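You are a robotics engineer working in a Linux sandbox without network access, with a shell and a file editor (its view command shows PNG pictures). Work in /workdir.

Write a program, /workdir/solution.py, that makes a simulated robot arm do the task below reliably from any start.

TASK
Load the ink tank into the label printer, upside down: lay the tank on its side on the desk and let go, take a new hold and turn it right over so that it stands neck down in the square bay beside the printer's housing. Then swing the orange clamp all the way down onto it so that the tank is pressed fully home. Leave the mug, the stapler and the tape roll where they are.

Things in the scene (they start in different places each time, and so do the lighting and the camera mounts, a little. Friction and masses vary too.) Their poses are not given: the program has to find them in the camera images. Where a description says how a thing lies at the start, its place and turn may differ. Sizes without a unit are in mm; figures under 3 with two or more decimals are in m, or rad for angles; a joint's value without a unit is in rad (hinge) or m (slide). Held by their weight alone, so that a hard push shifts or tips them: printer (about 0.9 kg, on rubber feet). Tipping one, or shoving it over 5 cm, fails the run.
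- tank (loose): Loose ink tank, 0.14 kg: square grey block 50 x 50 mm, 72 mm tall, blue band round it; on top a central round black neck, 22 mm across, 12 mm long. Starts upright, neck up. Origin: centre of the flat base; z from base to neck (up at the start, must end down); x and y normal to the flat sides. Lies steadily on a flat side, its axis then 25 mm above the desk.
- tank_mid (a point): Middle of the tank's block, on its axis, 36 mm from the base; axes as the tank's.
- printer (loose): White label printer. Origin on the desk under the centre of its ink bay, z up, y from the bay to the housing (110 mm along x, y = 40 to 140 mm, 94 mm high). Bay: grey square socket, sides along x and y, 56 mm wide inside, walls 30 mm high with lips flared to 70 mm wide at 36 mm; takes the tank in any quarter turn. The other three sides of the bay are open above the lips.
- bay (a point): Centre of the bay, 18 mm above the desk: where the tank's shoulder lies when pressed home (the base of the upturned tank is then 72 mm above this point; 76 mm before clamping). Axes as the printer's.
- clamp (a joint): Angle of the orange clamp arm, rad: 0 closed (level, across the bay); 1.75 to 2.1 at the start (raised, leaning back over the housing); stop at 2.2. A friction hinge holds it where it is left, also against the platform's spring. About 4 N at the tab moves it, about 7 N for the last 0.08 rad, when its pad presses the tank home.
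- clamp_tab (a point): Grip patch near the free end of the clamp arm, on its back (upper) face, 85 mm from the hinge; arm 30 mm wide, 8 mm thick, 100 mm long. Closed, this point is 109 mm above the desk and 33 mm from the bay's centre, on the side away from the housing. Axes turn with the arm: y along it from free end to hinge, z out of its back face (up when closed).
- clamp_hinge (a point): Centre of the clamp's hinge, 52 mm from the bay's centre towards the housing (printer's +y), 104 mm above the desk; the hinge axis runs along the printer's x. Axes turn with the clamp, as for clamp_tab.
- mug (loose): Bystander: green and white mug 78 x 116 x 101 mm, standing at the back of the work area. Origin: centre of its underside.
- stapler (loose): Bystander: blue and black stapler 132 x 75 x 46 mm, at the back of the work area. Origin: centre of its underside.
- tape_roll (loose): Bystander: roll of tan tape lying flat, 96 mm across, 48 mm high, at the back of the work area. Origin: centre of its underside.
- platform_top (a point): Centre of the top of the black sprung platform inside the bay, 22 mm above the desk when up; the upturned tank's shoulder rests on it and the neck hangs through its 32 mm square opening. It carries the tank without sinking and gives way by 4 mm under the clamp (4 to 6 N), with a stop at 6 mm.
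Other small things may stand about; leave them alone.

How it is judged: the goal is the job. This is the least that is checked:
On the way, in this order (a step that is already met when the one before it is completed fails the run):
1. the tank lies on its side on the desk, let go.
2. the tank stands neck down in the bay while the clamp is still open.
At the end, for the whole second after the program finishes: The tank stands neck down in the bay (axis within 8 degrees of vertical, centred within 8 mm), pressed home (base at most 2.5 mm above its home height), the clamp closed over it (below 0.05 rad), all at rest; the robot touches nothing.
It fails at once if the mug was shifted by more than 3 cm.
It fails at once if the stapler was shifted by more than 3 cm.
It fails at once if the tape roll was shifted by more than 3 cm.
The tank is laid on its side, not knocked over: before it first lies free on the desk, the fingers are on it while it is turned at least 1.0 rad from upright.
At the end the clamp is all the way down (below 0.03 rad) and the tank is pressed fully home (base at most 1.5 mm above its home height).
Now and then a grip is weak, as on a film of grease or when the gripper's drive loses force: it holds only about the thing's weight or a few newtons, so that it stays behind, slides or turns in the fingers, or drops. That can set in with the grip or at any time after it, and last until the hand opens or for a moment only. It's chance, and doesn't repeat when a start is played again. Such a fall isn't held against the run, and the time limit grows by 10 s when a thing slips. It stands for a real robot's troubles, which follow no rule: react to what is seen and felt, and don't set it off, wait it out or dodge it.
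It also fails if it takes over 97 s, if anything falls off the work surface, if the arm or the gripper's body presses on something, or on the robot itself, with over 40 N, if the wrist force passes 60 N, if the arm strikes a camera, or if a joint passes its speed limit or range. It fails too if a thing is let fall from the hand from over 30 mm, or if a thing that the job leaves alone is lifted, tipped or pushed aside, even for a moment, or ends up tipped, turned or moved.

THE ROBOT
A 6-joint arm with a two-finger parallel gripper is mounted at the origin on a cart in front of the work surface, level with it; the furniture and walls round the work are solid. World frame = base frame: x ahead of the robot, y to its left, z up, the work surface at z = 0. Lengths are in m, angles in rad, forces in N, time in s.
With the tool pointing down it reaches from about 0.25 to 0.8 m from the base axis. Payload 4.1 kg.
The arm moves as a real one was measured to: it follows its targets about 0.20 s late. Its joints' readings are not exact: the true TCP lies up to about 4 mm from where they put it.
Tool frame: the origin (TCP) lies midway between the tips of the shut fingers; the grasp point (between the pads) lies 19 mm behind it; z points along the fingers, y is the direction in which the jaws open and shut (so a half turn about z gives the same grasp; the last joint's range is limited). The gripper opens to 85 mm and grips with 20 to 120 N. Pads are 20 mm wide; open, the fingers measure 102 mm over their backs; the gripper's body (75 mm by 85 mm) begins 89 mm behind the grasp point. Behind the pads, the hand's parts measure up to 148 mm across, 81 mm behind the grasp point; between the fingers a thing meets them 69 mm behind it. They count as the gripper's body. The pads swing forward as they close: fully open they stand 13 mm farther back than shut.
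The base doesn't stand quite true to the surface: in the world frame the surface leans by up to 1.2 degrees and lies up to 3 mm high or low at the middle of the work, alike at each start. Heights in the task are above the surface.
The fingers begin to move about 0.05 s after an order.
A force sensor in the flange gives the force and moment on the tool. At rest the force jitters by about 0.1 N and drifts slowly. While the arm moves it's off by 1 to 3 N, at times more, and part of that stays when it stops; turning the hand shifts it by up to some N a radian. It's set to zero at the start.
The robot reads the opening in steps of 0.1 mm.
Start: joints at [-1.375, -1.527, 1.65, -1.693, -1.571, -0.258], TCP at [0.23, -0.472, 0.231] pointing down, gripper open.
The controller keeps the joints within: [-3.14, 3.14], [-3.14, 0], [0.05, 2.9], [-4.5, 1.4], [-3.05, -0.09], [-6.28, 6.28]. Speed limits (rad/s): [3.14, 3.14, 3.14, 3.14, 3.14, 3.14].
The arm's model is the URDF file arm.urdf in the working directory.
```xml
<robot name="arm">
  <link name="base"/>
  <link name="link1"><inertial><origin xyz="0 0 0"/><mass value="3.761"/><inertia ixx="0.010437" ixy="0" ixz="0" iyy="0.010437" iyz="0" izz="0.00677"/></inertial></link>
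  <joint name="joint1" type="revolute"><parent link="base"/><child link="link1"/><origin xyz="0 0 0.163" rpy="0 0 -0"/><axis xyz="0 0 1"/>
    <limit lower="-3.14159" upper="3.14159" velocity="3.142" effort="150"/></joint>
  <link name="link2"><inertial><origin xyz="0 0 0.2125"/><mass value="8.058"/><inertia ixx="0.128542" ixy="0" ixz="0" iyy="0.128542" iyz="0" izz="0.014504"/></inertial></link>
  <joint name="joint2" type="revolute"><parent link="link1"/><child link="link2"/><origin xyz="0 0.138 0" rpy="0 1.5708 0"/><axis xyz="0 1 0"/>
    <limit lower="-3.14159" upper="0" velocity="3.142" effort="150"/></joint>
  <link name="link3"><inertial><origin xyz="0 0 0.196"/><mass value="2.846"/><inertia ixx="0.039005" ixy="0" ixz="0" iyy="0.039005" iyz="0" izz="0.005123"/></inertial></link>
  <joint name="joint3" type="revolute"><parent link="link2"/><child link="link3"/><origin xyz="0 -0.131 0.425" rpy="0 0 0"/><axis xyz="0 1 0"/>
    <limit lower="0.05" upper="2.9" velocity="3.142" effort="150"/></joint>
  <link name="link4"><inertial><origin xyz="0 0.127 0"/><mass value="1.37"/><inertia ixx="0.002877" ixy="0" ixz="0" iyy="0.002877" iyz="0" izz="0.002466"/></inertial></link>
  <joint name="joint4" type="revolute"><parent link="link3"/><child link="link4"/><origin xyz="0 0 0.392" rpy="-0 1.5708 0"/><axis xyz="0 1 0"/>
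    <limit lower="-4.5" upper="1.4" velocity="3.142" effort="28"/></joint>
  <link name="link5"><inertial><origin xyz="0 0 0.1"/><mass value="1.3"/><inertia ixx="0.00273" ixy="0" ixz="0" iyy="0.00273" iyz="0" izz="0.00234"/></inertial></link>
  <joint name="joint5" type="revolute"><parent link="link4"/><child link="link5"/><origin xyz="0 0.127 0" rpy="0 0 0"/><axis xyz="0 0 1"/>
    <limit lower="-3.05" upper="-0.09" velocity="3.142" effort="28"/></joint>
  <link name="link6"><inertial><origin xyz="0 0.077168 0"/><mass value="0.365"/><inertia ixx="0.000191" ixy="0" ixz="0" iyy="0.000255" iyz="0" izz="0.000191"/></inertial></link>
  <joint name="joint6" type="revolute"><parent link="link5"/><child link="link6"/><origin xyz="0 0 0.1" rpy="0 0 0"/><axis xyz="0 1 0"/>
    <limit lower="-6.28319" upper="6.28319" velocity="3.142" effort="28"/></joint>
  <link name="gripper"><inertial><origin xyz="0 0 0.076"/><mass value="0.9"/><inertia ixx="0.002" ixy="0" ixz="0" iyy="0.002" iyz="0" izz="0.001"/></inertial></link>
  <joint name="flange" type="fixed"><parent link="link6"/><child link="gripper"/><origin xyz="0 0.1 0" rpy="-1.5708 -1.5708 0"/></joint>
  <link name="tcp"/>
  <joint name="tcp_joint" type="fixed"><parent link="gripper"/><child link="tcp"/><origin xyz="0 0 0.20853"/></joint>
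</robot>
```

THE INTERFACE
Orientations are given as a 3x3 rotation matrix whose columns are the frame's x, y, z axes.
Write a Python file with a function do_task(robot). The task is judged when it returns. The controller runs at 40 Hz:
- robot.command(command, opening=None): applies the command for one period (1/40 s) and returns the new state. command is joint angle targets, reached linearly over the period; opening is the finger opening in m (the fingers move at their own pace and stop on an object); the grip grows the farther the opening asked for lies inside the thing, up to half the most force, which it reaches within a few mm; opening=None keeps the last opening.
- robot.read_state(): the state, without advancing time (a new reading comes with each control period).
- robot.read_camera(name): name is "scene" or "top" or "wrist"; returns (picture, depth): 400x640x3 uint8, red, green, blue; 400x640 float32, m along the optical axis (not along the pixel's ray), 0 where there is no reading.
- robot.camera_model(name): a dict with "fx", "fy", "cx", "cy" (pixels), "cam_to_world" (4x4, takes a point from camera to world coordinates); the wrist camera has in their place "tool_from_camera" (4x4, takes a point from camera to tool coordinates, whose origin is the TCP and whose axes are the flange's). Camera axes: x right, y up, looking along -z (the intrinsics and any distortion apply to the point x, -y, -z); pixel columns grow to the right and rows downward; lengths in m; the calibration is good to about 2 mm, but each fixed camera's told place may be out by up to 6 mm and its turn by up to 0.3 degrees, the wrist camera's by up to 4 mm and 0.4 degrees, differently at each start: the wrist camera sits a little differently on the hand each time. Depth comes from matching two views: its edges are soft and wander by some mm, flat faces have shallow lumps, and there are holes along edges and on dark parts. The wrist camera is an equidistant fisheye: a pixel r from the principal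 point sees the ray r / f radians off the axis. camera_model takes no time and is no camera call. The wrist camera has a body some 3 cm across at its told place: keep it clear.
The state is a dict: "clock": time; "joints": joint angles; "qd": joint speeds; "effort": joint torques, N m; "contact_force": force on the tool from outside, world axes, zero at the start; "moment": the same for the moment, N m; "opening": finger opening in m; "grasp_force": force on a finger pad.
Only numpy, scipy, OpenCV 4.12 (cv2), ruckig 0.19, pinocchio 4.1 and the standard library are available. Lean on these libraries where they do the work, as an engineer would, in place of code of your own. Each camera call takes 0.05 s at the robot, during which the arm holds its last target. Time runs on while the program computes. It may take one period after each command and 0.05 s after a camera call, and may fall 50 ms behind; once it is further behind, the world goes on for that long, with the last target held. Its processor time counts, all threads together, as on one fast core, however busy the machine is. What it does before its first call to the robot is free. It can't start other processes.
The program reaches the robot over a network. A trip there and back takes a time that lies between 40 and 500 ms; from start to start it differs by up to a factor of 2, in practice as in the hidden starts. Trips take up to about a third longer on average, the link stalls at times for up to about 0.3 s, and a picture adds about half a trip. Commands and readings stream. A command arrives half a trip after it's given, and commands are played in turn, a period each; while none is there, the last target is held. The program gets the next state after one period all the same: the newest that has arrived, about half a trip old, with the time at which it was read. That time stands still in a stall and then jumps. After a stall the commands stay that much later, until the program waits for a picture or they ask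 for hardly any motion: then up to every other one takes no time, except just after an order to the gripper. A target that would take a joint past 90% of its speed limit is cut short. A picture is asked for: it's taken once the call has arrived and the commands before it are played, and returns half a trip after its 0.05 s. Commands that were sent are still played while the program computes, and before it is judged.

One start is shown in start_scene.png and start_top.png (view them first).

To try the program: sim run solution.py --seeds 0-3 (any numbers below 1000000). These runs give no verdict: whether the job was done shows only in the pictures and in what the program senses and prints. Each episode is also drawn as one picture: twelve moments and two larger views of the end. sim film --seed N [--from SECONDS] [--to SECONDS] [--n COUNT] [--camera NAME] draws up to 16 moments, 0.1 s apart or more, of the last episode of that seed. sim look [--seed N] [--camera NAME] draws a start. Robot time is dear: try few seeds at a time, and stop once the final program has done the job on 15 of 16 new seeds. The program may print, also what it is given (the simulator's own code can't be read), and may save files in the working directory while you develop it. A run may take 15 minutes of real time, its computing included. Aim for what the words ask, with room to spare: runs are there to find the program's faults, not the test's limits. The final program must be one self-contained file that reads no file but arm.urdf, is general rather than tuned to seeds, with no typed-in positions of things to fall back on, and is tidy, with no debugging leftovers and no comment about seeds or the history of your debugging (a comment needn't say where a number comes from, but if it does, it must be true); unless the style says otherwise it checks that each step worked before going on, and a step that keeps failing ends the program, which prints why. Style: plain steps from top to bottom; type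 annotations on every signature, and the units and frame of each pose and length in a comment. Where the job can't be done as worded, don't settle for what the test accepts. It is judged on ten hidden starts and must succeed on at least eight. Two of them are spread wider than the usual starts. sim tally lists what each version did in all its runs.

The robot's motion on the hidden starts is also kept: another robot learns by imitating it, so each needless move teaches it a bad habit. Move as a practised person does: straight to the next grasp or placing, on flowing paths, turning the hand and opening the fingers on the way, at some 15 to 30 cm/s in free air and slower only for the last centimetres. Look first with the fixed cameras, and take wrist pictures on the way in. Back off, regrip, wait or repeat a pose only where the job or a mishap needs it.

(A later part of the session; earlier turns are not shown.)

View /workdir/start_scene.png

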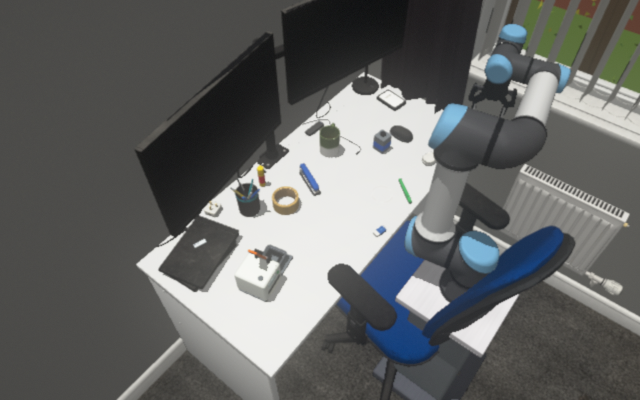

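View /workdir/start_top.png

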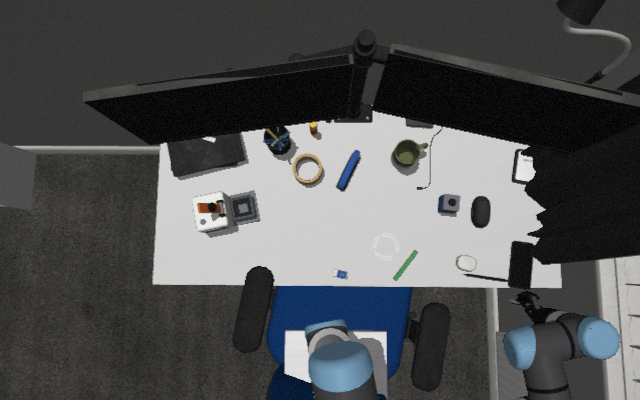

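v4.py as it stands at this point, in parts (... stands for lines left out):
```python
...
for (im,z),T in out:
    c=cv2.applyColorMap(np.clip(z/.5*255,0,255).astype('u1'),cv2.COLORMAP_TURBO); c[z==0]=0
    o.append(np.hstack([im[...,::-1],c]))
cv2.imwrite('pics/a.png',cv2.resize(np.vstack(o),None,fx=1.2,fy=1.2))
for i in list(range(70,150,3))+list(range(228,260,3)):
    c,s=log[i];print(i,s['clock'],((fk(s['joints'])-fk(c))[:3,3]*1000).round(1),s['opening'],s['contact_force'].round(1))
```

```bash
cd /workdir; cat > solution.py <<'E'
"""Load the ink tank neck down into the label printer and close the clamp over it.

The tank is turned over in two quarter turns about the line between the pads. In each, the hand
starts leaning about 45 degrees to one side and ends leaning as far to the other.

Units are m, rad, s and N throughout. A pose is a 4x4 matrix. The frames are:
  desk     the world frame, levelled so that the desk is z = 0; used wherever no other is named
  hand     the tool's axes, with the origin at the grasp point; the wrist camera is on its +x side
  tank     origin in the middle of the block, z towards the neck
  printer  origin on the desk under the bay's centre, z up, y towards the housing
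"""
from __future__ import annotations

import itertools
from dataclasses import dataclass
from typing import Any, Callable, Iterator, Sequence

import cv2
import numpy as np
import pinocchio as pin
import ruckig
from numpy.typing import ArrayLike
from scipy import ndimage
from scipy.optimize import least_squares
from scipy.spatial import cKDTree
from scipy.spatial.distance import cdist

Array = np.ndarray
Pose = np.ndarray
Waypoint = tuple[Pose, float]  # hand pose (desk frame) and the speed there, m/s

PERIOD = 0.025  # s
QUARTER = np.pi / 2  # rad

TANK_HALF = np.array([0.025, 0.025, 0.036])  # m, half sizes of the block, tank frame
NECK_RADIUS, NECK_END = 0.011, 0.048  # m, tank frame
SEATED_HEIGHT = 0.058  # m, printer frame: the tank's middle when it rests on the platform
HINGE = np.array([0.0, 0.052, 0.104])  # m, printer frame
CLAMP_LENGTH, CLAMP_HALF_THICKNESS = 0.100, 0.004  # m, along and across the clamp's arm

TIP_REACH = 0.019  # m, hand frame: z of the shut fingertips
PAD_HALF_WIDTH = 0.010  # m, along the hand's x
OPEN, GRIP, SHUT = 0.075, 0.038, 0.0  # m between the pads
EMPTY = 0.045  # m between the pads: any less and the tank is not there

FAST, NEAR, SLOW, TOUCH = 0.28, 0.12, 0.05, 0.012  # m/s of the hand
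TURN_SPEED, JOINT_SPEED = 1.3, 1.6  # rad/s of the hand and of any joint
MARGIN = 0.018  # m of room wanted between the robot and other things
TRIES = 5


class Mishap(Exception):
    """A step did not work, but can be tried again after a new look."""


class Failure(Exception):
    """The job cannot go on."""


# ---------------------------------------------------------------- geometry

def pose(position: ArrayLike = (0, 0, 0), roll: float = 0.0, pitch: float = 0.0, yaw: float = 0.0) -> Pose:
    """Pose from a position (m) and turns about the parent frame's x, then y, then z."""
    result = np.eye(4)
    result[:3, :3] = pin.rpy.rpyToMatrix(float(roll), float(pitch), float(yaw))
    result[:3, 3] = position
    return result


HAND_DOWN = pose(pitch=np.pi)  # fingers along the parent frame's -z, camera on its -x side


def to_parent(frame: Pose, points: Array) -> Array:
    return points @ frame[:3, :3].T + frame[:3, 3]


def to_local(frame: Pose, points: Array) -> Array:
    return (points - frame[:3, 3]) @ frame[:3, :3]


def relative(frame: Pose, other: Pose) -> Pose:
    """The pose `other`, given in `frame`."""
    return np.linalg.solve(frame, other)


def raised(frame: Pose, height: float) -> Pose:
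    """The pose moved by `height` (m) along the desk's z."""
    return pose((0, 0, height)) @ frame


def backed(hand: Pose, length: float) -> Pose:
    """The hand pose drawn back by `length` (m) along its fingers."""
    return hand @ pose((0, 0, -length))


def gap(first: Pose, second: Pose) -> tuple[float, float]:
    """Distance (m) and angle (rad) between two poses."""
    step = relative(first, second)
    return float(np.linalg.norm(step[:3, 3])), float(np.linalg.norm(pin.log3(step[:3, :3])))


def heading(frame: Pose) -> float:
    """Turn (rad) about the desk's z, read from the frame's y axis so that pitch does not matter."""
    return float(np.arctan2(-frame[0, 1], frame[1, 1]))


def box_distance(points: Array, centre: ArrayLike, half: ArrayLike) -> Array:
    """Signed distance (m) from a box whose sides lie along the axes of the points' frame."""
    beyond = np.abs(points - centre) - half
    return np.linalg.norm(np.maximum(beyond, 0), axis=1) + np.minimum(beyond.max(axis=1), 0)


def tank_distance(points: Array) -> Array:
    """Signed distance (m) of points (tank frame) from the tank."""
    section = np.column_stack([np.hypot(points[:, 0], points[:, 1]), points[:, 2]])
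    neck = box_distance(section, (0, NECK_END / 2), (NECK_RADIUS, NECK_END / 2))
    return np.minimum(box_distance(points, 0, TANK_HALF), neck)


def printer_distance(points: Array) -> Array:
    """Signed distance (m) of points (printer frame) from the printer without its clamp."""
    section = np.column_stack([np.abs(points[:, :2]).max(axis=1), points[:, 2]])
    flare = (section - (0.028, 0.030)) @ (-0.65, 0.76)
    walls = np.maximum(box_distance(section, (0.0305, 0.018), (0.0025, 0.018)), flare)
    lips = np.linalg.norm(section - (0.0345, 0.0345), axis=1) - 0.002
    platform = box_distance(section, (0.022, 0.020), (0.006, 0.002))
    plate = box_distance(points, (0, 0, 0.003), (0.050, 0.045, 0.003))
    housing = box_distance(points, (0, 0.090, 0.047), (0.055, 0.050, 0.047))
    return np.min([walls, lips, platform, plate, housing], axis=0)


def clamp_distance(points: Array, angle: float) -> Array:
    """Signed distance (m) of points (printer frame) from the clamp with its pad and hinge."""
    along_arm = to_local(pose(HINGE, roll=-angle), points)
    arm = box_distance(along_arm, (0, -CLAMP_LENGTH / 2, 0), (0.015, CLAMP_LENGTH / 2, CLAMP_HALF_THICKNESS))
    pad = box_distance(along_arm, (0, -0.052, -0.009), (0.013, 0.013, 0.005))
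    return np.min([arm, pad, box_distance(points, HINGE, (0.025, 0.009, 0.009))], axis=0)


def hand_spheres(opening: float) -> Array:
    """Spheres (x, y, z, radius; m, hand frame) that stand for the gripper and its camera."""
    half = opening / 2
    finger = [(half + 0.001, 0.005, 0.011), (half + 0.002, -0.012, 0.011), (half + 0.009, -0.035, 0.017),
              (half + 0.012, -0.058, 0.021), (0.050, -0.081, 0.024), (0.008, -0.108, 0.039),
              (0.006, -0.140, 0.040), (0.004, -0.175, 0.044)]
    camera = (0.083, 0.018, -0.169, 0.028)
    return np.array([(0, side * y, z, radius) for y, z, radius in finger for side in (-1, 1)] + [camera])


# Spheres (x, y, z, radius; m) for the tank in its own frame, and for the arm in each joint's frame.
TANK_SPHERES = np.array([*itertools.product((-0.014, 0.014), (-0.014, 0.014), (-0.025, 0, 0.025), [0.014]),
                         (0, 0, 0.038, 0.013)])
ARM_SPHERES = {2: np.array([(0, 0, z, 0.070) for z in np.linspace(0.1, 0.425, 5)]),
               3: np.array([(0, 0, z, 0.055) for z in np.linspace(0, 0.392, 8)]),
               4: np.array([(0, 0.060, 0, 0.050), (0, 0.127, -0.020, 0.055)]),
               5: np.array([(0, 0, 0.050, 0.050), (0, -0.020, 0.100, 0.055), (0, 0.060, 0.100, 0.048)])}


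def placed(frame: Pose, spheres: Array) -> Array:
    return np.column_stack([to_parent(frame, spheres[:, :3]), spheres[:, 3]])


# ---------------------------------------------------------------- motion

def rounded_path(waypoints: Sequence[Waypoint], samples: int) -> list[Waypoint]:
    """Samples of the line through the waypoints, with its corners rounded off."""
    rows = np.array([[*hand[:3, 3], *pin.rpy.matrixToRpy((hand @ HAND_DOWN)[:3, :3]), speed]
                     for hand, speed in waypoints])
    rows[:, 5] = np.unwrap(rows[:, 5])
    if len(rows) == 2:
        rows = np.insert(rows, 1, rows.mean(axis=0), axis=0)
    joins = [rows[0], *(rows[1:-2] + rows[2:-1]) / 2, rows[-1]]
    share = np.linspace(0, 1, samples + 1)[1:, None]
    curves = [(1 - share) ** 2 * start + 2 * share * (1 - share) * corner + share ** 2 * end
              for start, corner, end in zip(joins, rows[1:], joins[1:])]
    return [(pose(row[:3], *row[3:6]) @ HAND_DOWN, row[6]) for row in np.vstack([rows[:1], *curves])]


class Arm:
    """The robot's kinematics and its stream of commands."""

    def __init__(self, robot: Any) -> None:
        self.model = pin.buildModelFromUrdf("arm.urdf")
        self.data = self.model.createData()
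        self.tcp = self.model.getFrameId("tcp")
        self.robot = robot
        self.state = robot.read_state()
        self.target = np.array(self.state["joints"])  # rad, the joint targets last sent
        self.opening = OPEN  # m, the opening asked for
        self.base = np.eye(4)  # pose of the world frame in the desk frame

    def hand_at(self, joints: Array) -> Pose:
        pin.framesForwardKinematics(self.model, self.data, joints)
        return backed(self.base @ self.data.oMf[self.tcp].homogeneous, TIP_REACH)

    @property
    def hand(self) -> Pose:
        """The hand pose last asked for (desk frame)."""
        return self.hand_at(self.target)

    def joints_for(self, hand: Pose, near: Array | None = None) -> Array | None:
        """Joint angles for a hand pose (desk frame), elbow up, or None if it is out of reach."""
        if near is None:
            swing = np.arctan2(hand[1, 3], hand[0, 3]) - 0.3
            near = np.array([swing, -1.4, 1.9, -2.0, -QUARTER, swing + np.pi - heading(hand) % (2 * np.pi)])
        joints, goal = near, backed(hand, -TIP_REACH)
        for _ in range(30):
            error = pin.log6(relative(backed(self.hand_at(joints), -TIP_REACH), goal)).vector
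            if np.abs(error).max() < 2e-5:
                room = np.minimum(joints - self.model.lowerPositionLimit, self.model.upperPositionLimit - joints)
                return joints if room.min() > 0.08 else None
            jacobian = pin.computeFrameJacobian(self.model, self.data, joints, self.tcp)
            step = jacobian.T @ np.linalg.solve(jacobian @ jacobian.T + 1e-7 * np.eye(6), error)
            joints = joints + step * min(1.0, 0.5 / np.abs(step).max())
        return None

    def spheres(self, joints: Array) -> Array:
        """Spheres (x, y, z, radius; m, desk frame) that stand for the arm, from shoulder to wrist."""
        pin.forwardKinematics(self.model, self.data, joints)
        return np.vstack([placed(self.base @ self.data.oMi[joint].homogeneous, spheres)
                          for joint, spheres in ARM_SPHERES.items()])

    def send(self, joints: Array) -> None:
        self.target = np.array(joints)
        self.state = self.robot.command(self.target, self.opening)

    def move(self, waypoints: Sequence[Waypoint], force_limit: float = 25.0, late_opening: float | None = None,
             within: float = 0.002) -> bool:
        """Flow through the waypoints until the hand is `within` (m) of the last one.

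        Stops and returns False if the force on the tool changes by `force_limit`. The fingers go
        to `late_opening` (m) once the hand has left its start well behind.
        """
        path = rounded_path([(self.hand, waypoints[0][1]), *waypoints], max(4, 60 // len(waypoints)))
        joints, times = [self.target], [0.0]
        for (before, _), (hand, speed) in itertools.pairwise(path):
            solved = self.joints_for(hand, joints[-1])
            if solved is None:
                raise Mishap("a path leaves the arm's reach")
            distance, angle = gap(before, hand)
            swing = np.abs(solved - joints[-1]).max()
            times.append(times[-1] + max(distance / speed, angle / TURN_SPEED, swing / JOINT_SPEED, 1e-5))
            joints.append(solved)

        # Ruckig eases the path's own clock in and out.
        timer, now, then = ruckig.Ruckig(1, PERIOD), ruckig.InputParameter(1), ruckig.OutputParameter(1)
        now.current_position, now.target_position = [0.0], [times[-1]]
        now.max_velocity, now.max_acceleration, now.max_jerk = [1.0], [3.5], [30.0]
        force_before, running = self.state["contact_force"], True
        deadline = self.state["clock"] + times[-1] + 4.0
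        while running or gap(self.hand_at(self.state["joints"]), self.hand)[0] > within:
            if running:
                running = timer.update(now, then) == ruckig.Result.Working
                then.pass_to_input(now)
            if late_opening is not None and gap(path[0][0], self.hand)[0] > 0.08:
                self.opening = late_opening
            self.send(np.array([np.interp(now.current_position[0], times, angles) for angles in zip(*joints)]))
            pushed = np.linalg.norm(self.state["contact_force"] - force_before) > force_limit
            if pushed or self.state["clock"] > deadline:
                self.halt()
                return False
            if self.lost_grip():
                now.control_interface = ruckig.ControlInterface.Velocity
        if self.lost_grip():
            raise Mishap("the tank slipped out of the fingers")
        return True

    def halt(self) -> None:
        """Take the targets back to where the arm is, so that it presses no further."""
        for joints in np.linspace(self.target, self.state["joints"], 3)[1:]:
            self.send(joints)

    def lost_grip(self) -> bool:
        return self.opening == GRIP and self.state["opening"] < EMPTY

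    def work_fingers(self, opening: float, done: Callable[[dict], bool]) -> bool:
        """Ask for an opening (m) and hold still until the state is `done`; False if it never is."""
        self.opening = opening
        deadline = self.state["clock"] + 1.2
        while not done(self.state) and self.state["clock"] < deadline:
            self.send(self.target)
        return done(self.state)


# ---------------------------------------------------------------- seeing

@dataclass
class View:
    """What one picture shows."""
    points: Array  # m, desk frame
    colours: Array  # hue, saturation and value of each point, as in OpenCV
    eye: Array  # m, desk frame: the camera's place
    hand: Pose  # desk frame, when the picture was taken


@dataclass
class Scene:
    """What is known of the things on the desk; poses and points in m, desk frame."""
    tank: Pose
    printer: Pose
    clamp: float  # rad
    others: cKDTree  # points on everything that is to be left alone
    bare_desk: Array  # x, y of places where the tank can lie
    mount: Pose  # the wrist camera in the hand frame
    hold: Pose | None = None  # the hand in the tank frame, while the tank is held
    laid: bool = False  # whether the tank has lain on its side, let go


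def camera_points(depth: Array, model: dict, stride: int, fisheye: bool) -> Array:
    """Points (m, camera frame) of every `stride`-th pixel."""
    rows, columns = np.mgrid[:depth.shape[0]:stride, :depth.shape[1]:stride]
    x, y = (columns - model["cx"]) / model["fx"], (model["cy"] - rows) / model["fy"]
    if fisheye:
        angle = np.maximum(np.hypot(x, y), 1e-9)
        stretch = np.tan(angle) / angle
        x, y = x * stretch, y * stretch
    return np.dstack([x, y, -np.ones_like(x)]) * depth[::stride, ::stride, None]


def sound_depth(depth: Array, step: float) -> Array:
    """Mask of the readings whose neighbours differ by less than the share `step` of the depth."""
    kernel = np.ones((3, 3), np.uint8)
    spread = cv2.dilate(depth, kernel) - cv2.erode(np.where(depth > 0, depth, np.float32(99)), kernel)
    return (depth > 0) & (spread < step * depth)


def is_orange(colours: Array) -> Array:
    return (colours[..., 0] >= 5) & (colours[..., 0] <= 24) & (colours[..., 1] > 130) & (colours[..., 2] > 40)


def thinned(points: Array, count: int) -> Array:
    return points[np.random.default_rng(0).permutation(len(points))[:count]]


def desk_plane(points: Array, centre: ArrayLike) -> Pose:
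    """The small motion that takes z = 0 onto the desk as the points show it, tilting about `centre` (x, y; m)."""
    points = thinned(points[np.abs(points[:, 2]) < 0.025], 4000)
    if len(points) < 100:
        raise Mishap("the desk is not in view")
    terms = np.column_stack([points[:, :2] - centre, np.ones(len(points))])
    error = np.abs(points[:, 2] - np.median(points[:, 2]))
    for _ in range(6):
        on_desk = error < 3 * np.median(error)
        plane = np.linalg.lstsq(terms[on_desk], points[on_desk, 2], rcond=None)[0]
        error = np.abs(points[:, 2] - terms @ plane)
    return pose((*centre, plane[2]), roll=plane[1], pitch=-plane[0]) @ pose((-centre[0], -centre[1], 0))


def desk_near(view: View, place: Pose) -> Pose:
    """The desk's plane as the view shows it round a place (desk frame)."""
    centre = place[:2, 3]
    return desk_plane(view.points[np.abs(view.points[:, :2] - centre).max(axis=1) < 0.16], centre)


def fit(shape: Callable[[Array], Array], points: Array, guess: Pose, free: Sequence[int] = range(6),
        noise: float = 0.001) -> Pose:
    """The pose near `guess` that puts the shape's surface on the points (m, any one frame).

    `free` picks from the shape's own x, y, z, roll, pitch and yaw; `noise` (m) is the points' scatter.
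    """
    basis = np.diag([1, 1, 1, 25, 25, 25])[:, list(free)]

    def moved(values: Array) -> Pose:
        step = basis @ values
        return guess @ pose(step[:3], *step[3:])

    def errors(values: Array) -> Array:
        return np.concatenate([shape(to_local(moved(values), points)), 0.1 * values])

    values = np.zeros(len(free))
    for scale in (5 * noise, noise):
        values = least_squares(errors, values, loss="cauchy", f_scale=scale, x_scale=0.01, ftol=1e-3, max_nfev=20).x
    return moved(values)


def wrist_mount(arm: Arm) -> Pose:
    """The wrist camera's pose in the hand frame, shifted so that the open pads look centred."""
    model = arm.robot.camera_model("wrist")
    _, depth = arm.robot.read_camera("wrist")
    mount = pose((0, 0, TIP_REACH)) @ model["tool_from_camera"]
    x, y, z = to_parent(mount, camera_points(depth, model, 1, True)[(depth > 0) & (depth < 0.25)]).T
    on_pad = (np.abs(x) < 0.007) & (np.abs(z + 0.015) < 0.014) & (np.abs(np.abs(y) - arm.state["opening"] / 2) < 0.008)
    left, right = y[on_pad & (y > 0)], y[on_pad & (y < 0)]
    if min(len(left), len(right)) < 20:
        return mount
    return pose((0, -(np.percentile(left, 25) + np.percentile(right, 75)) / 2, 0)) @ mount


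def wrist_view(arm: Arm, scene: Scene) -> View:
    """Take a wrist picture, leaving out the hand itself."""
    picture, depth = arm.robot.read_camera("wrist")
    before, arm.state = arm.state, arm.robot.read_state()
    hand = arm.hand_at((before["joints"] + 2 * arm.state["joints"]) / 3)
    sound = sound_depth(depth, 0.06)[::2, ::2]
    points = to_parent(scene.mount, camera_points(depth, arm.robot.camera_model("wrist"), 2, True)[sound])
    x, y, z = np.abs(points[:, 0]), np.abs(points[:, 1]), points[:, 2]
    fingers = (x < 0.024) & (y > arm.state["opening"] / 2 - 0.003) & (y < 0.08) & (z < 0.024)
    keep = ~(fingers | ((x < 0.06) & (y < 0.1) & (z < -0.04)))
    colours = cv2.cvtColor(picture, cv2.COLOR_RGB2HSV)[::2, ::2][sound]
    return View(to_parent(hand, points[keep]), colours[keep], (hand @ scene.mount)[:3, 3], hand)


def off_robot(arm: Arm, points: Array) -> Array:
    """Mask of the points (desk frame) that lie well clear of the robot."""
    spheres = np.vstack([arm.spheres(arm.target), placed(arm.hand, hand_spheres(OPEN)), (0, 0, 0.1, 0.16)])
    distance, nearest = cKDTree(spheres[:, :3]).query(points)
    return distance > spheres[nearest, 3] + 0.05


def top_picture(arm: Arm) -> tuple[Array, Array, Array]:
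    """Each pixel of a top picture: its point (m, world frame), its colour and whether it is sound."""
    model = arm.robot.camera_model("top")
    picture, depth = arm.robot.read_camera("top")
    points = to_parent(np.array(model["cam_to_world"]), camera_points(depth, model, 1, False))
    return points, cv2.cvtColor(picture, cv2.COLOR_RGB2HSV), sound_depth(depth, 0.06)


def top_desk(points: Array) -> tuple[Pose, Array]:
    """The desk's plane in the top camera's points, and the middle (x, y) of its reachable part; world frame."""
    reach = np.hypot(points[:, 0], points[:, 1])
    level = points[(reach > 0.3) & (reach < 0.8) & (np.abs(points[:, 2]) < 0.025)]
    middle = np.median(level[:, :2], axis=0)
    return desk_plane(level, middle), middle


def flat_tops(points: Array, sound: Array, low: float, high: float) -> Iterator[tuple[Pose, Array]]:
    """Pose on the desk and side lengths (m) of each patch of a picture between two heights (m, desk frame)."""
    labels, _ = ndimage.label(sound & (points[..., 2] > low) & (points[..., 2] < high))
    for label, window in enumerate(ndimage.find_objects(labels), 1):
        patch = points[window][labels[window] == label]
        if len(patch) > 100:
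            centre, sides, degrees = cv2.minAreaRect(patch[:, :2].astype(np.float32))
            yield pose((*centre, 0), yaw=np.radians(degrees)), np.array(sides)


def find_printer(points: Array, colours: Array, sound: Array) -> Pose:
    """The printer's pose from the top picture's points; desk frame."""
    found = []
    for top, sides in flat_tops(points, sound, 0.078, 0.110):
        if np.abs(sides - 0.105).max() > 0.035:
            continue
        around = sound & (np.abs(points[..., :2] - top[:2, 3]).max(axis=2) < 0.15)
        near = thinned(points[around & (points[..., 2] > 0.014) & (points[..., 2] < 0.105)], 900)
        if is_orange(colours[around]).any():
            for turn in range(4):
                guess = top @ pose(yaw=turn * QUARTER) @ pose((0, -0.09, 0))
                local = to_local(guess, near)
                on_bay = (local[:, 1] < 0.03) & (np.abs(printer_distance(local)) < 0.008)
                found.append((on_bay.mean(), guess, near[printer_distance(local) < 0.015]))
    if not found:
        raise Failure("the printer is not in the top picture")
    _, guess, near = max(found, key=lambda entry: entry[0])
    return fit(printer_distance, near, guess, (0, 1, 5), noise=0.004)


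def find_upright_tank(points: Array, sound: Array) -> Pose:
    """The standing tank's pose from the top picture's points; desk frame."""
    found = []
    tall = points[sound & (points[..., 2] > 0.055) & (points[..., 2] < 0.15)]
    solid = ndimage.binary_opening(ndimage.binary_closing(sound & (np.abs(points[..., 2] - 0.076) < 0.018)),
                                   iterations=3)
    for top, sides in flat_tops(points, sound & ndimage.binary_dilation(solid, iterations=3), 0.058, 0.094):
        if np.abs(sides - 0.052).max() < 0.022:
            guess = raised(top, TANK_HALF[2])
            near = tall[np.linalg.norm(tall[:, :2] - top[:2, 3], axis=1) < 0.042]
            tank = fit(tank_distance, near, guess, (0, 1, 5), noise=0.004)
            found.append((np.sum(np.abs(tank_distance(to_local(tank, near))) < 0.006), tank))
    if not found:
        raise Failure("no upright tank is in the top picture")
    return max(found, key=lambda entry: entry[0])[1]


def clamp_angle(points: Array, colours: Array, printer: Pose) -> float | None:
    """The clamp's angle (rad) from points (desk frame) seen from above the bay; None if it is hidden."""
    x, y, z = (to_local(printer, points[is_orange(colours)]) - HINGE).T
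    radius = np.hypot(y, z)
    on_arm = (np.abs(x) < 0.013) & (radius > 0.03) & (radius < CLAMP_LENGTH - 0.004) & (z > -0.01)
    if on_arm.sum() < 8:
        return None
    angle = np.median(np.arctan2(z, -y)[on_arm])
    face = CLAMP_HALF_THICKNESS / np.median(radius[on_arm])  # rad from the arm's middle to the face seen
    return float(angle + face if angle > 1.2 else angle - face)


def map_desk(points: Array, colours: Array, movable: Array) -> tuple[cKDTree, Array]:
    """Points on everything but the `movable` points, and the places (x, y) with bare desk round them; m, desk frame."""
    cell = 0.008  # m
    corner = points[:, :2].min(axis=0)
    index = ((points[:, :2] - corner) / cell).astype(int)
    low = np.abs(points[:, 2]) < 0.014
    marked = (colours[:, 1] > 90) | (colours[:, 2] < 0.3 * np.median(colours[low, 2]))
    point_heights = np.where(movable, 0.0, np.where(low, 0.012 * marked, points[:, 2]))  # flat things show by colour
    heights = np.full(index.max(axis=0) + 1, -1.0)
    np.maximum.at(heights, tuple(index.T), point_heights)

    layers = [np.column_stack([np.argwhere(heights > 0), heights[heights > 0]])]
    for level in np.arange(0.012, 0.7, 0.014):
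        outline = np.argwhere((heights > level) & ~ndimage.binary_erosion(heights > level))
        layers.append(np.column_stack([outline, np.full(len(outline), level)]))
    surface = np.vstack(layers)
    surface[:, :2] = corner + (surface[:, :2] + 0.5) * cell

    bare = ndimage.binary_fill_holes(heights >= 0) & (heights <= 0)
    roomy = ndimage.distance_transform_edt(bare)[::3, ::3] * cell > 0.072
    return cKDTree(surface, balanced_tree=False), corner + (3 * np.argwhere(roomy) + 0.5) * cell


def loose_points(scene: Scene, points: Array, room: float) -> Array:
    """The points (desk frame) that lie over `room` (m) from the printer and from the things left alone."""
    local = to_local(scene.printer, points)
    points = points[np.minimum(printer_distance(local), clamp_distance(local, scene.clamp)) > room]
    return points[scene.others.query(points, distance_upper_bound=0.03)[0] > room + 0.004]


def tank_misfit(view: View, points: Array, tanks: Sequence[Pose]) -> Array:
    """How badly each tank pose (desk frame) fits: by the points it misses and the rays that pass through it."""
    offsets = view.points[::3] - view.eye
    ranges = np.linalg.norm(offsets, axis=1)
    rays = cKDTree(offsets / ranges[:, None], balanced_tree=False)
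    inside = np.array([*itertools.product((-0.02, 0, 0.02), (-0.02, 0, 0.02), (-0.031, 0, 0.031)), (0, 0, 0.043)])
    misfits = []
    for tank in tanks:
        probes = to_parent(tank, inside)
        reach = np.linalg.norm(probes - view.eye, axis=1)
        off_ray, ray = rays.query((probes - view.eye) / reach[:, None])
        impossible = ((off_ray < 0.015) & (ranges[ray] > reach + 0.006)) | (probes[:, 2] < -0.004)
        misfits.append(np.minimum(np.abs(tank_distance(to_local(tank, points))) / 0.005, 1).mean() + impossible.mean())
    return np.array(misfits)


def locate_tank(scene: Scene, view: View, guess: Pose) -> Pose:
    """The tank's pose near `guess` (both desk frame) in a wrist view, however it is turned."""
    near = view.points[np.linalg.norm(view.points - guess[:3, 3], axis=1) < 0.075]
    near = near[to_local(desk_near(view, guess), near)[:, 2] > 0.006]
    points = loose_points(scene, thinned(near, 1500), 0.007)[:500]
    if len(points) < 80:
        raise Mishap("the tank is not where it was expected")
    tank = fit(tank_distance, points, guess)
    if np.mean(np.abs(tank_distance(to_local(tank, points))) < 0.003) > 0.9 and gap(tank, guess)[1] < 0.35:
        return tank

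    few, middle = points[:200], np.median(points, axis=0)
    middle += 0.02 * (middle - view.eye) / np.linalg.norm(middle - view.eye)
    starts = [pose(middle, pitch=QUARTER, yaw=yaw) for yaw in np.arange(4) * QUARTER / 2]
    starts += [pose(middle - guess[:3, 3]) @ guess @ pose(pitch=pitch) for pitch in (-0.7, 0.7)]
    options = [tank] + [fit(tank_distance, few, start) for start in starts]
    block = options[np.argmin(tank_misfit(view, points, options))]
    turns = [pose(pitch=turn * QUARTER) for turn in range(4)] + [pose(roll=QUARTER), pose(roll=-QUARTER)]
    options = [fit(tank_distance, points, block @ turn) for turn in turns]
    misfits = tank_misfit(view, points, options)
    if misfits.min() > 0.4:
        raise Mishap("what the wrist camera sees is not the tank")
    tank = options[np.argmin(misfits)]
    return max((tank @ pose(yaw=turn * QUARTER) for turn in range(4)), key=lambda same: same[:3, 1] @ guess[:3, 1])


def locate_printer(scene: Scene, view: View) -> Pose:
    """The printer's pose (desk frame) on the desk as a wrist view shows both; the scene is brought up to date."""
    printer = desk_near(view, scene.printer) @ raised(scene.printer, -scene.printer[2, 3])
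    local = to_local(printer, view.points)
    points = view.points[(np.abs(local - (0, 0.005, 0.05)) < (0.075, 0.07, 0.047)).all(axis=1)]
    points = thinned(points[tank_distance(to_local(scene.tank, points)) > 0.005], 1500)
    if len(points) < 200:
        raise Mishap("the bay is not in view")
    printer = fit(printer_distance, points, printer, (0, 1, 5))
    if np.mean(np.abs(printer_distance(to_local(printer, points))) < 0.003) < 0.6:
        raise Mishap("what the wrist camera sees is not the bay")
    bay = to_parent(printer, np.array([0, 0, SEATED_HEIGHT]))
    scene.printer = pose(bay - (0, 0, SEATED_HEIGHT), yaw=heading(printer))
    return printer


def densest(points: Array) -> Array | None:
    """The middle (m) of the fullest tank-sized heap among the points, if there is one."""
    cells = np.unique(np.round(points / 0.005), axis=0) * 0.005
    if len(cells) == 0:
        return None
    heap = max(cKDTree(cells).query_ball_point(thinned(cells, 300), 0.045), key=len)
    return cells[heap].mean(axis=0) if len(heap) > 100 else None


def seat(printer: Pose) -> Pose:
    """The tank's pose neck down on the platform, its x away from the housing; desk frame."""
    return printer @ pose((0, 0, SEATED_HEIGHT), pitch=np.pi, yaw=QUARTER)


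def is_lying(tank: Pose) -> bool:
    return abs(tank[2, 2]) < 0.1 and abs(tank[2, 3] - TANK_HALF[0]) < 0.01


def is_seated(scene: Scene) -> bool:
    error = relative(seat(scene.printer), scene.tank)
    return error[2, 2] > np.cos(0.1) and np.hypot(*error[:2, 3]) < 0.007 and abs(error[2, 3]) < 0.004


# ---------------------------------------------------------------- planning

def clearance(arm: Arm, scene: Scene, hand: Pose, hold: Pose | None = None) -> float:
    """Room (m, at most MARGIN) round the robot at a hand pose (desk frame); negative if it cannot be there.

    With a `hold` (the hand in the tank frame), the tank is carried along and counts as well.
    """
    def room(spheres: Array) -> float:
        centres = spheres[:, :3]
        local = to_local(scene.printer, centres)
        surveyed = scene.others.query(centres, distance_upper_bound=0.09)[0]
        modelled = np.min([printer_distance(local), clamp_distance(local, scene.clamp), centres[:, 2]], axis=0)
        # The desk and the printer are known far better than the rest, so less room will do there.
        return float(min((surveyed - spheres[:, 3]).min(), 3 * (modelled - spheres[:, 3]).min(), MARGIN))

    gripper = placed(hand, hand_spheres(OPEN))
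    if hold is not None:
        gripper = np.vstack([gripper, placed(hand @ np.linalg.inv(hold), TANK_SPHERES)])
    least = room(gripper)
    if least < -MARGIN:
        return least
    joints = arm.joints_for(hand)
    if joints is None:
        return -1.0
    links = arm.spheres(joints)
    long_links = links[:len(ARM_SPHERES[2]) + len(ARM_SPHERES[3])]
    own = cdist(gripper[:, :3], long_links[:, :3]) - gripper[:, 3:] - long_links[:, 3]
    return min(least, room(links), float(own.min()))


def route(arm: Arm, scene: Scene, leave: Pose, arrive: Pose, goal: Pose) -> list[Waypoint]:
    """A way to `goal` past two hand poses (all desk frame), which are raised as far as obstacles demand."""
    start, options = arm.hand, []
    wanted = min(clearance(arm, scene, start), clearance(arm, scene, goal)) - 0.004
    for height in (0.0, 0.03, 0.06, 0.1, 0.15, 0.2):
        way = [(raised(leave, height), FAST), (raised(arrive, height), FAST), (goal, NEAR)]
        least = MARGIN
        for hand, _ in rounded_path([(start, FAST), *way], 9)[1:-1]:
            under_way = gap(start, hand)[0] > 0.04
            least = min(least, clearance(arm, scene, hand, scene.hold if under_way else None))
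            if scene.hold is None and under_way:
                gripper = placed(relative(scene.tank, hand), hand_spheres(OPEN))
                least = min(least, (tank_distance(gripper[:, :3]) - gripper[:, 3]).min() + 0.008)
        if least >= wanted:
            return way
        options.append((least, way))
    least, way = max(options, key=lambda option: option[0])
    if least < min(wanted, 0.0):
        raise Mishap("there is no free way for the arm")
    return way


def hold_at(slant: float, along: float) -> Pose:
    """The hand in the tank frame: on its +x side, `slant` (rad) from the neck, `along` (m) towards the neck."""
    return pose((0.004, 0, along), pitch=slant) @ HAND_DOWN


# For laying, the pads sit at the tank's middle; for loading, nearer its base, to stay above the bay's lips.
LAYING_HOLDS = [hold_at(np.radians(degrees), 0.003) for degrees in (45, 37, 55, 30, 70, 90, 110, 135)]
LOADING_HOLDS = [hold_at(np.radians(degrees), -0.010) for degrees in (135, 127, 143, 120)]


def grasps(arm: Arm, scene: Scene, holds: Sequence[Pose]) -> list[tuple[Pose, Pose]]:
    """The ways to take the tank, best first: its pose (desk frame), x on the hand's side, and the hold."""
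    options = []
    for turn, (rank, hold) in itertools.product(range(4), enumerate(holds)):
        tank = scene.tank @ pose(yaw=turn * QUARTER)
        hand = tank @ hold
        if hand[2, 2] > -0.45 or abs(hand[2, 1]) > 0.72:
            continue
        room = min(clearance(arm, scene, backed(hand, length)) for length in (0.0, 0.035, 0.07))
        twist = np.arccos(np.cos(heading(hand) - heading(seat(scene.printer)) - 0.2))
        if room > 0:
            options.append((twist + 0.15 * rank + 150 * (MARGIN - room), tank, hold))
    return [option[1:] for option in sorted(options, key=lambda option: option[0])]


def loading_grasp(arm: Arm, scene: Scene) -> tuple[Pose, Pose] | None:
    """The best of the grasps with which the tank can go straight into the bay, if there is one."""
    return next((grasp for grasp in grasps(arm, scene, LOADING_HOLDS)
                 if clearance(arm, scene, seat(scene.printer) @ grasp[1]) > 0), None)


def resting_place(arm: Arm, scene: Scene, tank: Pose, hold: Pose, pitch: float,
                  next_holds: Sequence[Pose]) -> Pose | None:
    """A free pose on the desk, on the tank's way to the bay (desk frame), turned by `pitch` from upright.

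    There is room at it for the hand with `hold` and with one of the `next_holds` (both tank frame).
    """
    bay = seat(scene.printer)
    yaws = heading(bay) + np.arange(-8, 8) * np.pi / 8
    twist = np.arccos(np.cos(yaws - heading(tank))) ** 2 + np.arccos(np.cos(yaws - heading(bay))) ** 2
    travel = (cdist(scene.bare_desk, [tank[:2, 3], bay[:2, 3]]) ** 2).sum(axis=1)
    costs = travel[:, None] / FAST ** 2 + twist / TURN_SPEED ** 2
    height = TANK_HALF[0] if pitch else TANK_HALF[2]
    best, most = None, 0.002
    for place, yaw in zip(*np.unravel_index(np.argsort(costs, axis=None)[:500], costs.shape)):
        rest = pose((*scene.bare_desk[place], height), pitch=pitch, yaw=yaws[yaw])
        room = clearance(arm, scene, rest @ hold)
        for next_hold in next_holds:
            if room > most and (both := min(room, clearance(arm, scene, rest @ next_hold))) > most:
                best, most = rest, both
        if most > 0.9 * MARGIN:
            break
    return best


def clamp_push(scene: Scene, angle: float) -> Pose:
    """The hand pose (desk frame), fingers shut and down, that bears on the clamp's back at `angle`."""
    overlap = 0.014  # m by which the fingers reach past the clamp's free end
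    end = to_parent(pose(HINGE, roll=-angle), np.array([0, -CLAMP_LENGTH, CLAMP_HALF_THICKNESS + 0.001]))
    lean = min(angle, QUARTER)
    edge = end + overlap * np.array([0, np.cos(lean), -np.sin(lean)])
    return scene.printer @ pose(edge + (0, PAD_HALF_WIDTH, TIP_REACH), yaw=QUARTER) @ HAND_DOWN


# ---------------------------------------------------------------- handling the tank

def take(arm: Arm, scene: Scene, tank: Pose, hold: Pose) -> None:
    """Grip the tank (pose in the desk frame) with the hand at `hold` (tank frame)."""
    grasp = tank @ hold
    here = relative(tank, arm.hand)
    if np.linalg.norm(here[:3, 3]) < 0.025 and abs(here[1, 3]) < 0.007 and here[1, 1] > 0.99:
        # The open fingers are still on either side of the tank: swing the hand over it.
        way = [(tank @ backed(hold_at(QUARTER, 0.0), 0.03), FAST), (backed(grasp, 0.01), NEAR)]
    else:
        arrive = backed(grasp, 0.12)
        leave = pose((arrive[:3, 3] - arm.hand[:3, 3]) * (0.2, 0.2, 0)) @ arm.hand
        way = route(arm, scene, leave, arrive, backed(grasp, 0.07))
    arm.opening = OPEN
    if not arm.move(way):
        raise Mishap("the hand met something on its way to the tank")

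    scene.tank = locate_tank(scene, wrist_view(arm, scene), tank)
    if gap(scene.tank, tank)[1] > 0.5 or clearance(arm, scene, scene.tank @ hold) < -0.006:
        raise Mishap("the tank does not lie as the grasp needs")
    if not arm.move([(scene.tank @ hold, NEAR)], force_limit=10.0, within=0.004):
        raise Mishap("the fingers met something beside the tank")

    gripped = arm.work_fingers(GRIP, lambda state: state["grasp_force"] > 25 or state["opening"] < EMPTY)
    if not gripped or abs(arm.state["opening"] - 2 * TANK_HALF[1]) > 0.004:
        arm.opening = OPEN
        raise Mishap("the fingers got no firm grip on the tank")
    scene.hold = hold


def carry(arm: Arm, scene: Scene, goal: Pose) -> View:
    """Lift the tank, turn it on the way to the pose `goal` (desk frame), and see how it sits in the hand."""
    hand = goal @ scene.hold
    if gap(arm.hand, hand)[1] < 0.1 and np.linalg.norm((arm.hand - hand)[:2, 3]) < 0.015:
        way = [(hand, NEAR)]
    else:
        way = route(arm, scene, raised(arm.hand, 0.07), raised(hand, 0.04), hand)
    if not arm.move(way):
        raise Mishap("the tank met something while it was carried")
    return check_hold(arm, scene)


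def check_hold(arm: Arm, scene: Scene) -> View:
    """Take a wrist picture and measure the hold anew."""
    view = wrist_view(arm, scene)
    scene.tank = locate_tank(scene, view, view.hand @ np.linalg.inv(scene.hold))
    scene.hold = relative(scene.tank, view.hand)
    scene.hold[1, 3] = 0.0  # the pads centre the tank
    return view


def lower(arm: Arm, scene: Scene, goal: Pose) -> bool:
    """Lower the tank to the pose `goal` (desk frame); False if it is stopped short."""
    hand = goal @ scene.hold
    height = arm.hand[2, 3] - hand[2, 3]
    arm.move([(raised(hand, 0.75 * height), NEAR), (raised(hand, 0.008), SLOW), (raised(hand, 0.002), TOUCH),
              (hand, TOUCH)], force_limit=7.0, within=0.0005)
    return gap(arm.hand, hand)[0] < 0.004


def let_go(arm: Arm, scene: Scene) -> None:
    """Open the fingers and see how the tank has come to rest."""
    expected, scene.hold = arm.hand @ np.linalg.inv(scene.hold), None
    if not arm.work_fingers(OPEN, lambda state: state["opening"] > 0.056):
        raise Failure("the fingers do not open")
    view = wrist_view(arm, scene)
    scene.tank = locate_tank(scene, view, expected)
    if is_lying(scene.tank):
        scene.tank[:3, :3] = desk_near(view, scene.tank)[:3, :3].T @ scene.tank[:3, :3]
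        scene.laid = True


def put(arm: Arm, scene: Scene, goal: Pose, hover: float, measure: Callable[[View], Pose]) -> None:
    """Carry the tank to `hover` (m) above the pose `goal` (desk frame), `measure` that anew, and set it there."""
    for _ in range(3):
        hold = scene.hold
        goal = measure(carry(arm, scene, raised(goal, hover)))
        if clearance(arm, scene, goal @ scene.hold) < -0.004:
            raise Mishap("the tank has shifted too far in the fingers")
        shift, turn = gap(hold, scene.hold)
        if shift < 0.015 and turn < 0.15 and lower(arm, scene, goal):
            let_go(arm, scene)
            return
        print("The tank shifted in the fingers or was stopped short; lining it up again.")
    raise Mishap("the tank does not go down into its place")


def put_on_desk(arm: Arm, scene: Scene, rest: Pose) -> None:
    """Set the tank down at the pose `rest` (desk frame)."""
    put(arm, scene, rest, 0.03, lambda view: desk_near(view, rest) @ rest)


def free_hand(arm: Arm, scene: Scene) -> None:
    """If the tank is still held, set it down on the face that suits the hold best."""
    if scene.hold is not None and not arm.lost_grip():
        check_hold(arm, scene)
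        for pitch in sorted((-QUARTER, 0.0, QUARTER), key=lambda pitch: (pose(pitch=pitch) @ scene.hold)[2, 2]):
            rest = resting_place(arm, scene, scene.tank, scene.hold, pitch, [scene.hold])
            if rest is not None:
                put_on_desk(arm, scene, rest)
                return
        raise Failure("the tank cannot be set down as it is held")
    scene.hold, arm.opening = None, OPEN
    find_again(arm, scene)


def look_down_on(arm: Arm, scene: Scene, place: Array) -> View:
    """Take a wrist picture from above a place (m, desk frame)."""
    hand = pose((*place[:2], 0.17), yaw=heading(arm.hand)) @ pose((0.04, 0, 0)) @ HAND_DOWN
    options = [pose((-back, 0, up)) @ hand for back in (0, 0.05, 0.1, 0.2) for up in (0, 0.08)]
    hand = max(options, key=lambda option: clearance(arm, scene, option))
    if gap(arm.hand, hand)[0] > 0.04 or gap(arm.hand, hand)[1] > 0.1:
        rise = np.clip(hand[2, 3] - arm.hand[2, 3], 0.0, 0.1)
        if not arm.move(route(arm, scene, raised(arm.hand, rise), hand, hand)):
            raise Mishap("the hand met something on its way up")
    return wrist_view(arm, scene)


def find_again(arm: Arm, scene: Scene) -> None:
    """Find a lost tank: it is the thing on the desk that was not there at the start."""
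    def stray(points: Array) -> Array | None:
        points = points[(points[:, 2] > 0.018) & (points[:, 2] < 0.17) & (np.hypot(*points[:, :2].T) < 0.85)]
        return densest(loose_points(scene, points[off_robot(arm, points)], 0.012))

    scene.tank = raised(scene.tank, -1.0)  # out of the planner's way while its place is unknown
    place = stray(look_down_on(arm, scene, arm.hand[:3, 3]).points)
    if place is None:
        points, _, sound = top_picture(arm)
        place = stray(to_local(top_desk(points[sound])[0], points[sound]))
    if place is None:
        raise Mishap("the tank is nowhere to be seen")
    view = look_down_on(arm, scene, place)
    scene.tank = locate_tank(scene, view, pose(place - (0, 0, 0.015), pitch=QUARTER / 2))
    if gap(scene.tank, seat(scene.printer))[0] < 0.05:
        locate_printer(scene, view)
    scene.laid = scene.laid or is_lying(scene.tank)


# ---------------------------------------------------------------- the steps of the job

def survey(arm: Arm) -> Scene:
    """Find the desk, the printer, the tank and everything else before moving."""
    points, colours, sound = top_picture(arm)
    desk, middle = top_desk(points[sound])
    points = to_local(desk, points)
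    # The camera gives the desk's lean; for its height, the base's own level is the better guide.
    arm.base = np.linalg.inv(raised(desk, -to_parent(desk, np.array([*middle, 0]))[2]))
    sound &= (np.hypot(points[..., 0], points[..., 1]) < 1.0) & (points[..., 2] > -0.014)

    printer = find_printer(points, colours, sound)
    tank = find_upright_tank(points, sound)
    points, colours = points[sound], colours[sound]
    keep = off_robot(arm, points)
    points, colours = points[keep], colours[keep]
    on_printer = box_distance(to_local(printer, points), (0, 0.048, 0.1), (0.055, 0.093, 0.12)) < 0.014
    on_tank = box_distance(to_local(tank, points), 0, (*TANK_HALF[:2], NECK_END)) < 0.016
    others, bare_desk = map_desk(points, colours, on_printer | on_tank)
    beside_printer = printer_distance(to_local(printer, np.pad(bare_desk, ((0, 0), (0, 1))))) < 0.07
    return Scene(tank, printer, 1.75, others, bare_desk[~beside_printer], wrist_mount(arm))


def lay_on_side(arm: Arm, scene: Scene) -> None:
    """Lay the tank on its side where there is room to take it again by its base end, and let go."""
    next_holds = [hold for hold in LOADING_HOLDS if clearance(arm, scene, seat(scene.printer) @ hold) > 0]
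    for tank, hold in grasps(arm, scene, LAYING_HOLDS):
        rest = resting_place(arm, scene, tank, hold, -QUARTER, next_holds[:2])
        if rest is not None:
            break
    else:
        raise Mishap("there is no room to take the tank and lay it down")
    take(arm, scene, tank, hold)
    put_on_desk(arm, scene, rest)
    if not is_lying(scene.tank):
        raise Mishap("the tank does not lie on its side")


def load_into_bay(arm: Arm, scene: Scene) -> None:
    """Take the tank by its base end, turn it neck down and stand it in the bay."""
    grasp = loading_grasp(arm, scene)
    if grasp is None:
        raise Mishap("there is no room to take the tank by its base end")
    take(arm, scene, *grasp)
    put(arm, scene, seat(scene.printer), 0.045, lambda view: seat(locate_printer(scene, view)))
    if not is_seated(scene):
        raise Mishap("the tank does not stand on the bay's platform")


def turn_tank_into_bay(arm: Arm, scene: Scene) -> None:
    """Lay the tank down, then load it; after a mishap, go on from wherever the tank is."""
    for attempt in range(TRIES):
        try:
            if attempt:
                free_hand(arm, scene)
            if scene.laid and is_seated(scene):
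                return
            if not scene.laid or loading_grasp(arm, scene) is None:
                lay_on_side(arm, scene)
            load_into_bay(arm, scene)
            return
        except Mishap as mishap:
            print(f"Mishap at {arm.state['clock']:.1f} s: {mishap}.")
    raise Failure(f"the tank is not in the bay after {TRIES} tries")


def close_clamp(arm: Arm, scene: Scene) -> None:
    """Reach over the clamp, draw it forward and down with the shut fingertips, and press it home."""
    for _ in range(3):
        first = scene.clamp + 0.15
        behind = clamp_push(scene, first)
        over = raised(behind, max(clamp_push(scene, scene.clamp)[2, 3] - behind[2, 3], 0) + 0.045)
        way = [(raised(arm.hand, max(over[2, 3] - arm.hand[2, 3], 0)), FAST), (over, NEAR)]
        way += [(clamp_push(scene, angle), np.interp(angle, (0.05, 0.6), (TOUCH, NEAR)))
                for angle in np.linspace(first, 0.05, 14)]
        arm.move([*way, (clamp_push(scene, -0.06), TOUCH / 2)], force_limit=18.0, late_opening=SHUT)
        arm.move([(raised(arm.hand, 0.05), NEAR)], force_limit=np.inf)

        view = wrist_view(arm, scene)
        angle = clamp_angle(view.points, view.colours, locate_printer(scene, view))
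        if angle is not None and angle < 0.015:
            return
        scene.clamp = scene.clamp if angle is None else angle
    raise Failure("the clamp does not go all the way down")


def do_task(robot: Any) -> None:
    cv2.setNumThreads(1)
    arm = Arm(robot)
    try:
        scene = survey(arm)
        turn_tank_into_bay(arm, scene)
        close_clamp(arm, scene)
        print("The tank is loaded and clamped.")
    except (Failure, Mishap) as reason:
        print(f"Stopped: {reason}.")
E
cat > off.py <<'E'
import sys,time,glob
from lib import *
import solution as S
class R:
    def __init__(s,d): s.d=d
    def read_state(s): return s.d['state']
    def camera_model(s,n): return s.d[n+'_m']
    def read_camera(s,n): return s.d[n]
np.set_printoptions(precision=3,suppress=True)
for f in sorted(glob.glob('data/s*.pkl')):
    d=pickle.load(open(f,'rb')); a=S.Arm(R(d)); t=time.process_time()
    sc=S.survey(a); t1=time.process_time()
    p,c,s=S.top_picture(a); p=S.to_local(S.top_desk(p[s])[0],p)
    ang=S.clamp_angle(p[s],c[s],sc.printer); t1b=time.process_time()
    g=S.grasps(a,sc,S.LAYING_HOLDS); t2=time.process_time()
    tank,hold=g[0]; rest=S.resting_place(a,sc,tank,hold,-S.QUARTER,S.LOADING_HOLDS[:2]); t3=time.process_time()
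    print(f,'tank',tank[:2,3],round(S.heading(tank),2),'slant',round(np.degrees(np.arccos(-hold[2,2]))),len(g),round(S.clearance(a,sc,tank@hold),3),'pr',sc.printer[:2,3],round(S.heading(sc.printer),3),ang and round(ang,2),'rest',rest[:2,3],round(S.heading(rest),2),np.array([S.clearance(a,sc,S.seat(sc.printer)@h) for h in S.LOADING_HOLDS]),np.array([t1-t,t2-t1b,t3-t2]),sc.others.n,len(sc.bare_desk))
im=hm(np.vstack([sc.others.data,np.c_[sc.bare_desk,np.full(len(sc.bare_desk),.2)]]),-.4,1,-.9,.8,.008,.4,6);cv2.imwrite('pics/a.png',im)
E
python3 off.py
```

View /workdir/pics/a.png

```text
data/s0.pkl tank [ 0.561 -0.242] 3.07 slant 45 11 0.018 pr [0.532 0.102] -0.259 2.04 rest [ 0.503 -0.064] 2.1 [0.018 0.018 0.018 0.018] [0.464 0.082 0.002] 39845 113
data/s1.pkl tank [ 0.536 -0.056] -2.84 slant 45 11 0.018 pr [0.504 0.206] 0.255 1.84 rest [ 0.428 -0.008] -2.89 [0.018 0.018 0.015 0.018] [0.409 0.082 0.226] 41374 110
data/s2.pkl tank [ 0.525 -0.249] 1.4 slant 37 10 0.018 pr [0.573 0.133] -0.192 1.97 rest [ 0.548 -0.207] 1.38 [0.018 0.018 0.015 0.018] [0.367 0.088 0.226] 40388 97
data/s3.pkl tank [ 0.545 -0.265] 1.95 slant 45 9 0.018 pr [0.521 0.067] 0.083 1.82 rest [ 0.532 -0.104] 1.65 [0.018 0.018 0.018 0.018] [0.37  0.104 0.002] 38514 90
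data/s4.pkl tank [ 0.6   -0.171] 2.02 slant 45 8 0.018 pr [0.522 0.099] -0.23 1.98 rest [ 0.549 -0.053] 1.73 [0.018 0.018 0.018 0.018] [0.378 0.108 0.004] 40642 101
data/s5.pkl tank [ 0.468 -0.151] 2.69 slant 30 7 0.018 pr [0.441 0.241] -0.107 1.79 rest [0.464 0.045] 2.25 [0.018 0.018 0.018 0.018] [0.363 0.113 0.001] 41039 147
data/s6.pkl tank [ 0.421 -0.187] 1.87 slant 37 14 0.018 pr [0.592 0.125] -0.063 2.12 rest [ 0.504 -0.026] 1.9 [0.018 0.018 0.018 0.018] [0.352 0.109 0.006] 40808 119
data/s7.pkl tank [ 0.48  -0.312] 1.42 slant 45 9 0.018 pr [0.59  0.118] -0.114 1.87 rest [ 0.492 -0.055] 1.85 [0.018 0.018 0.018 0.018] [0.389 0.089 0.02 ] 39079 73
```

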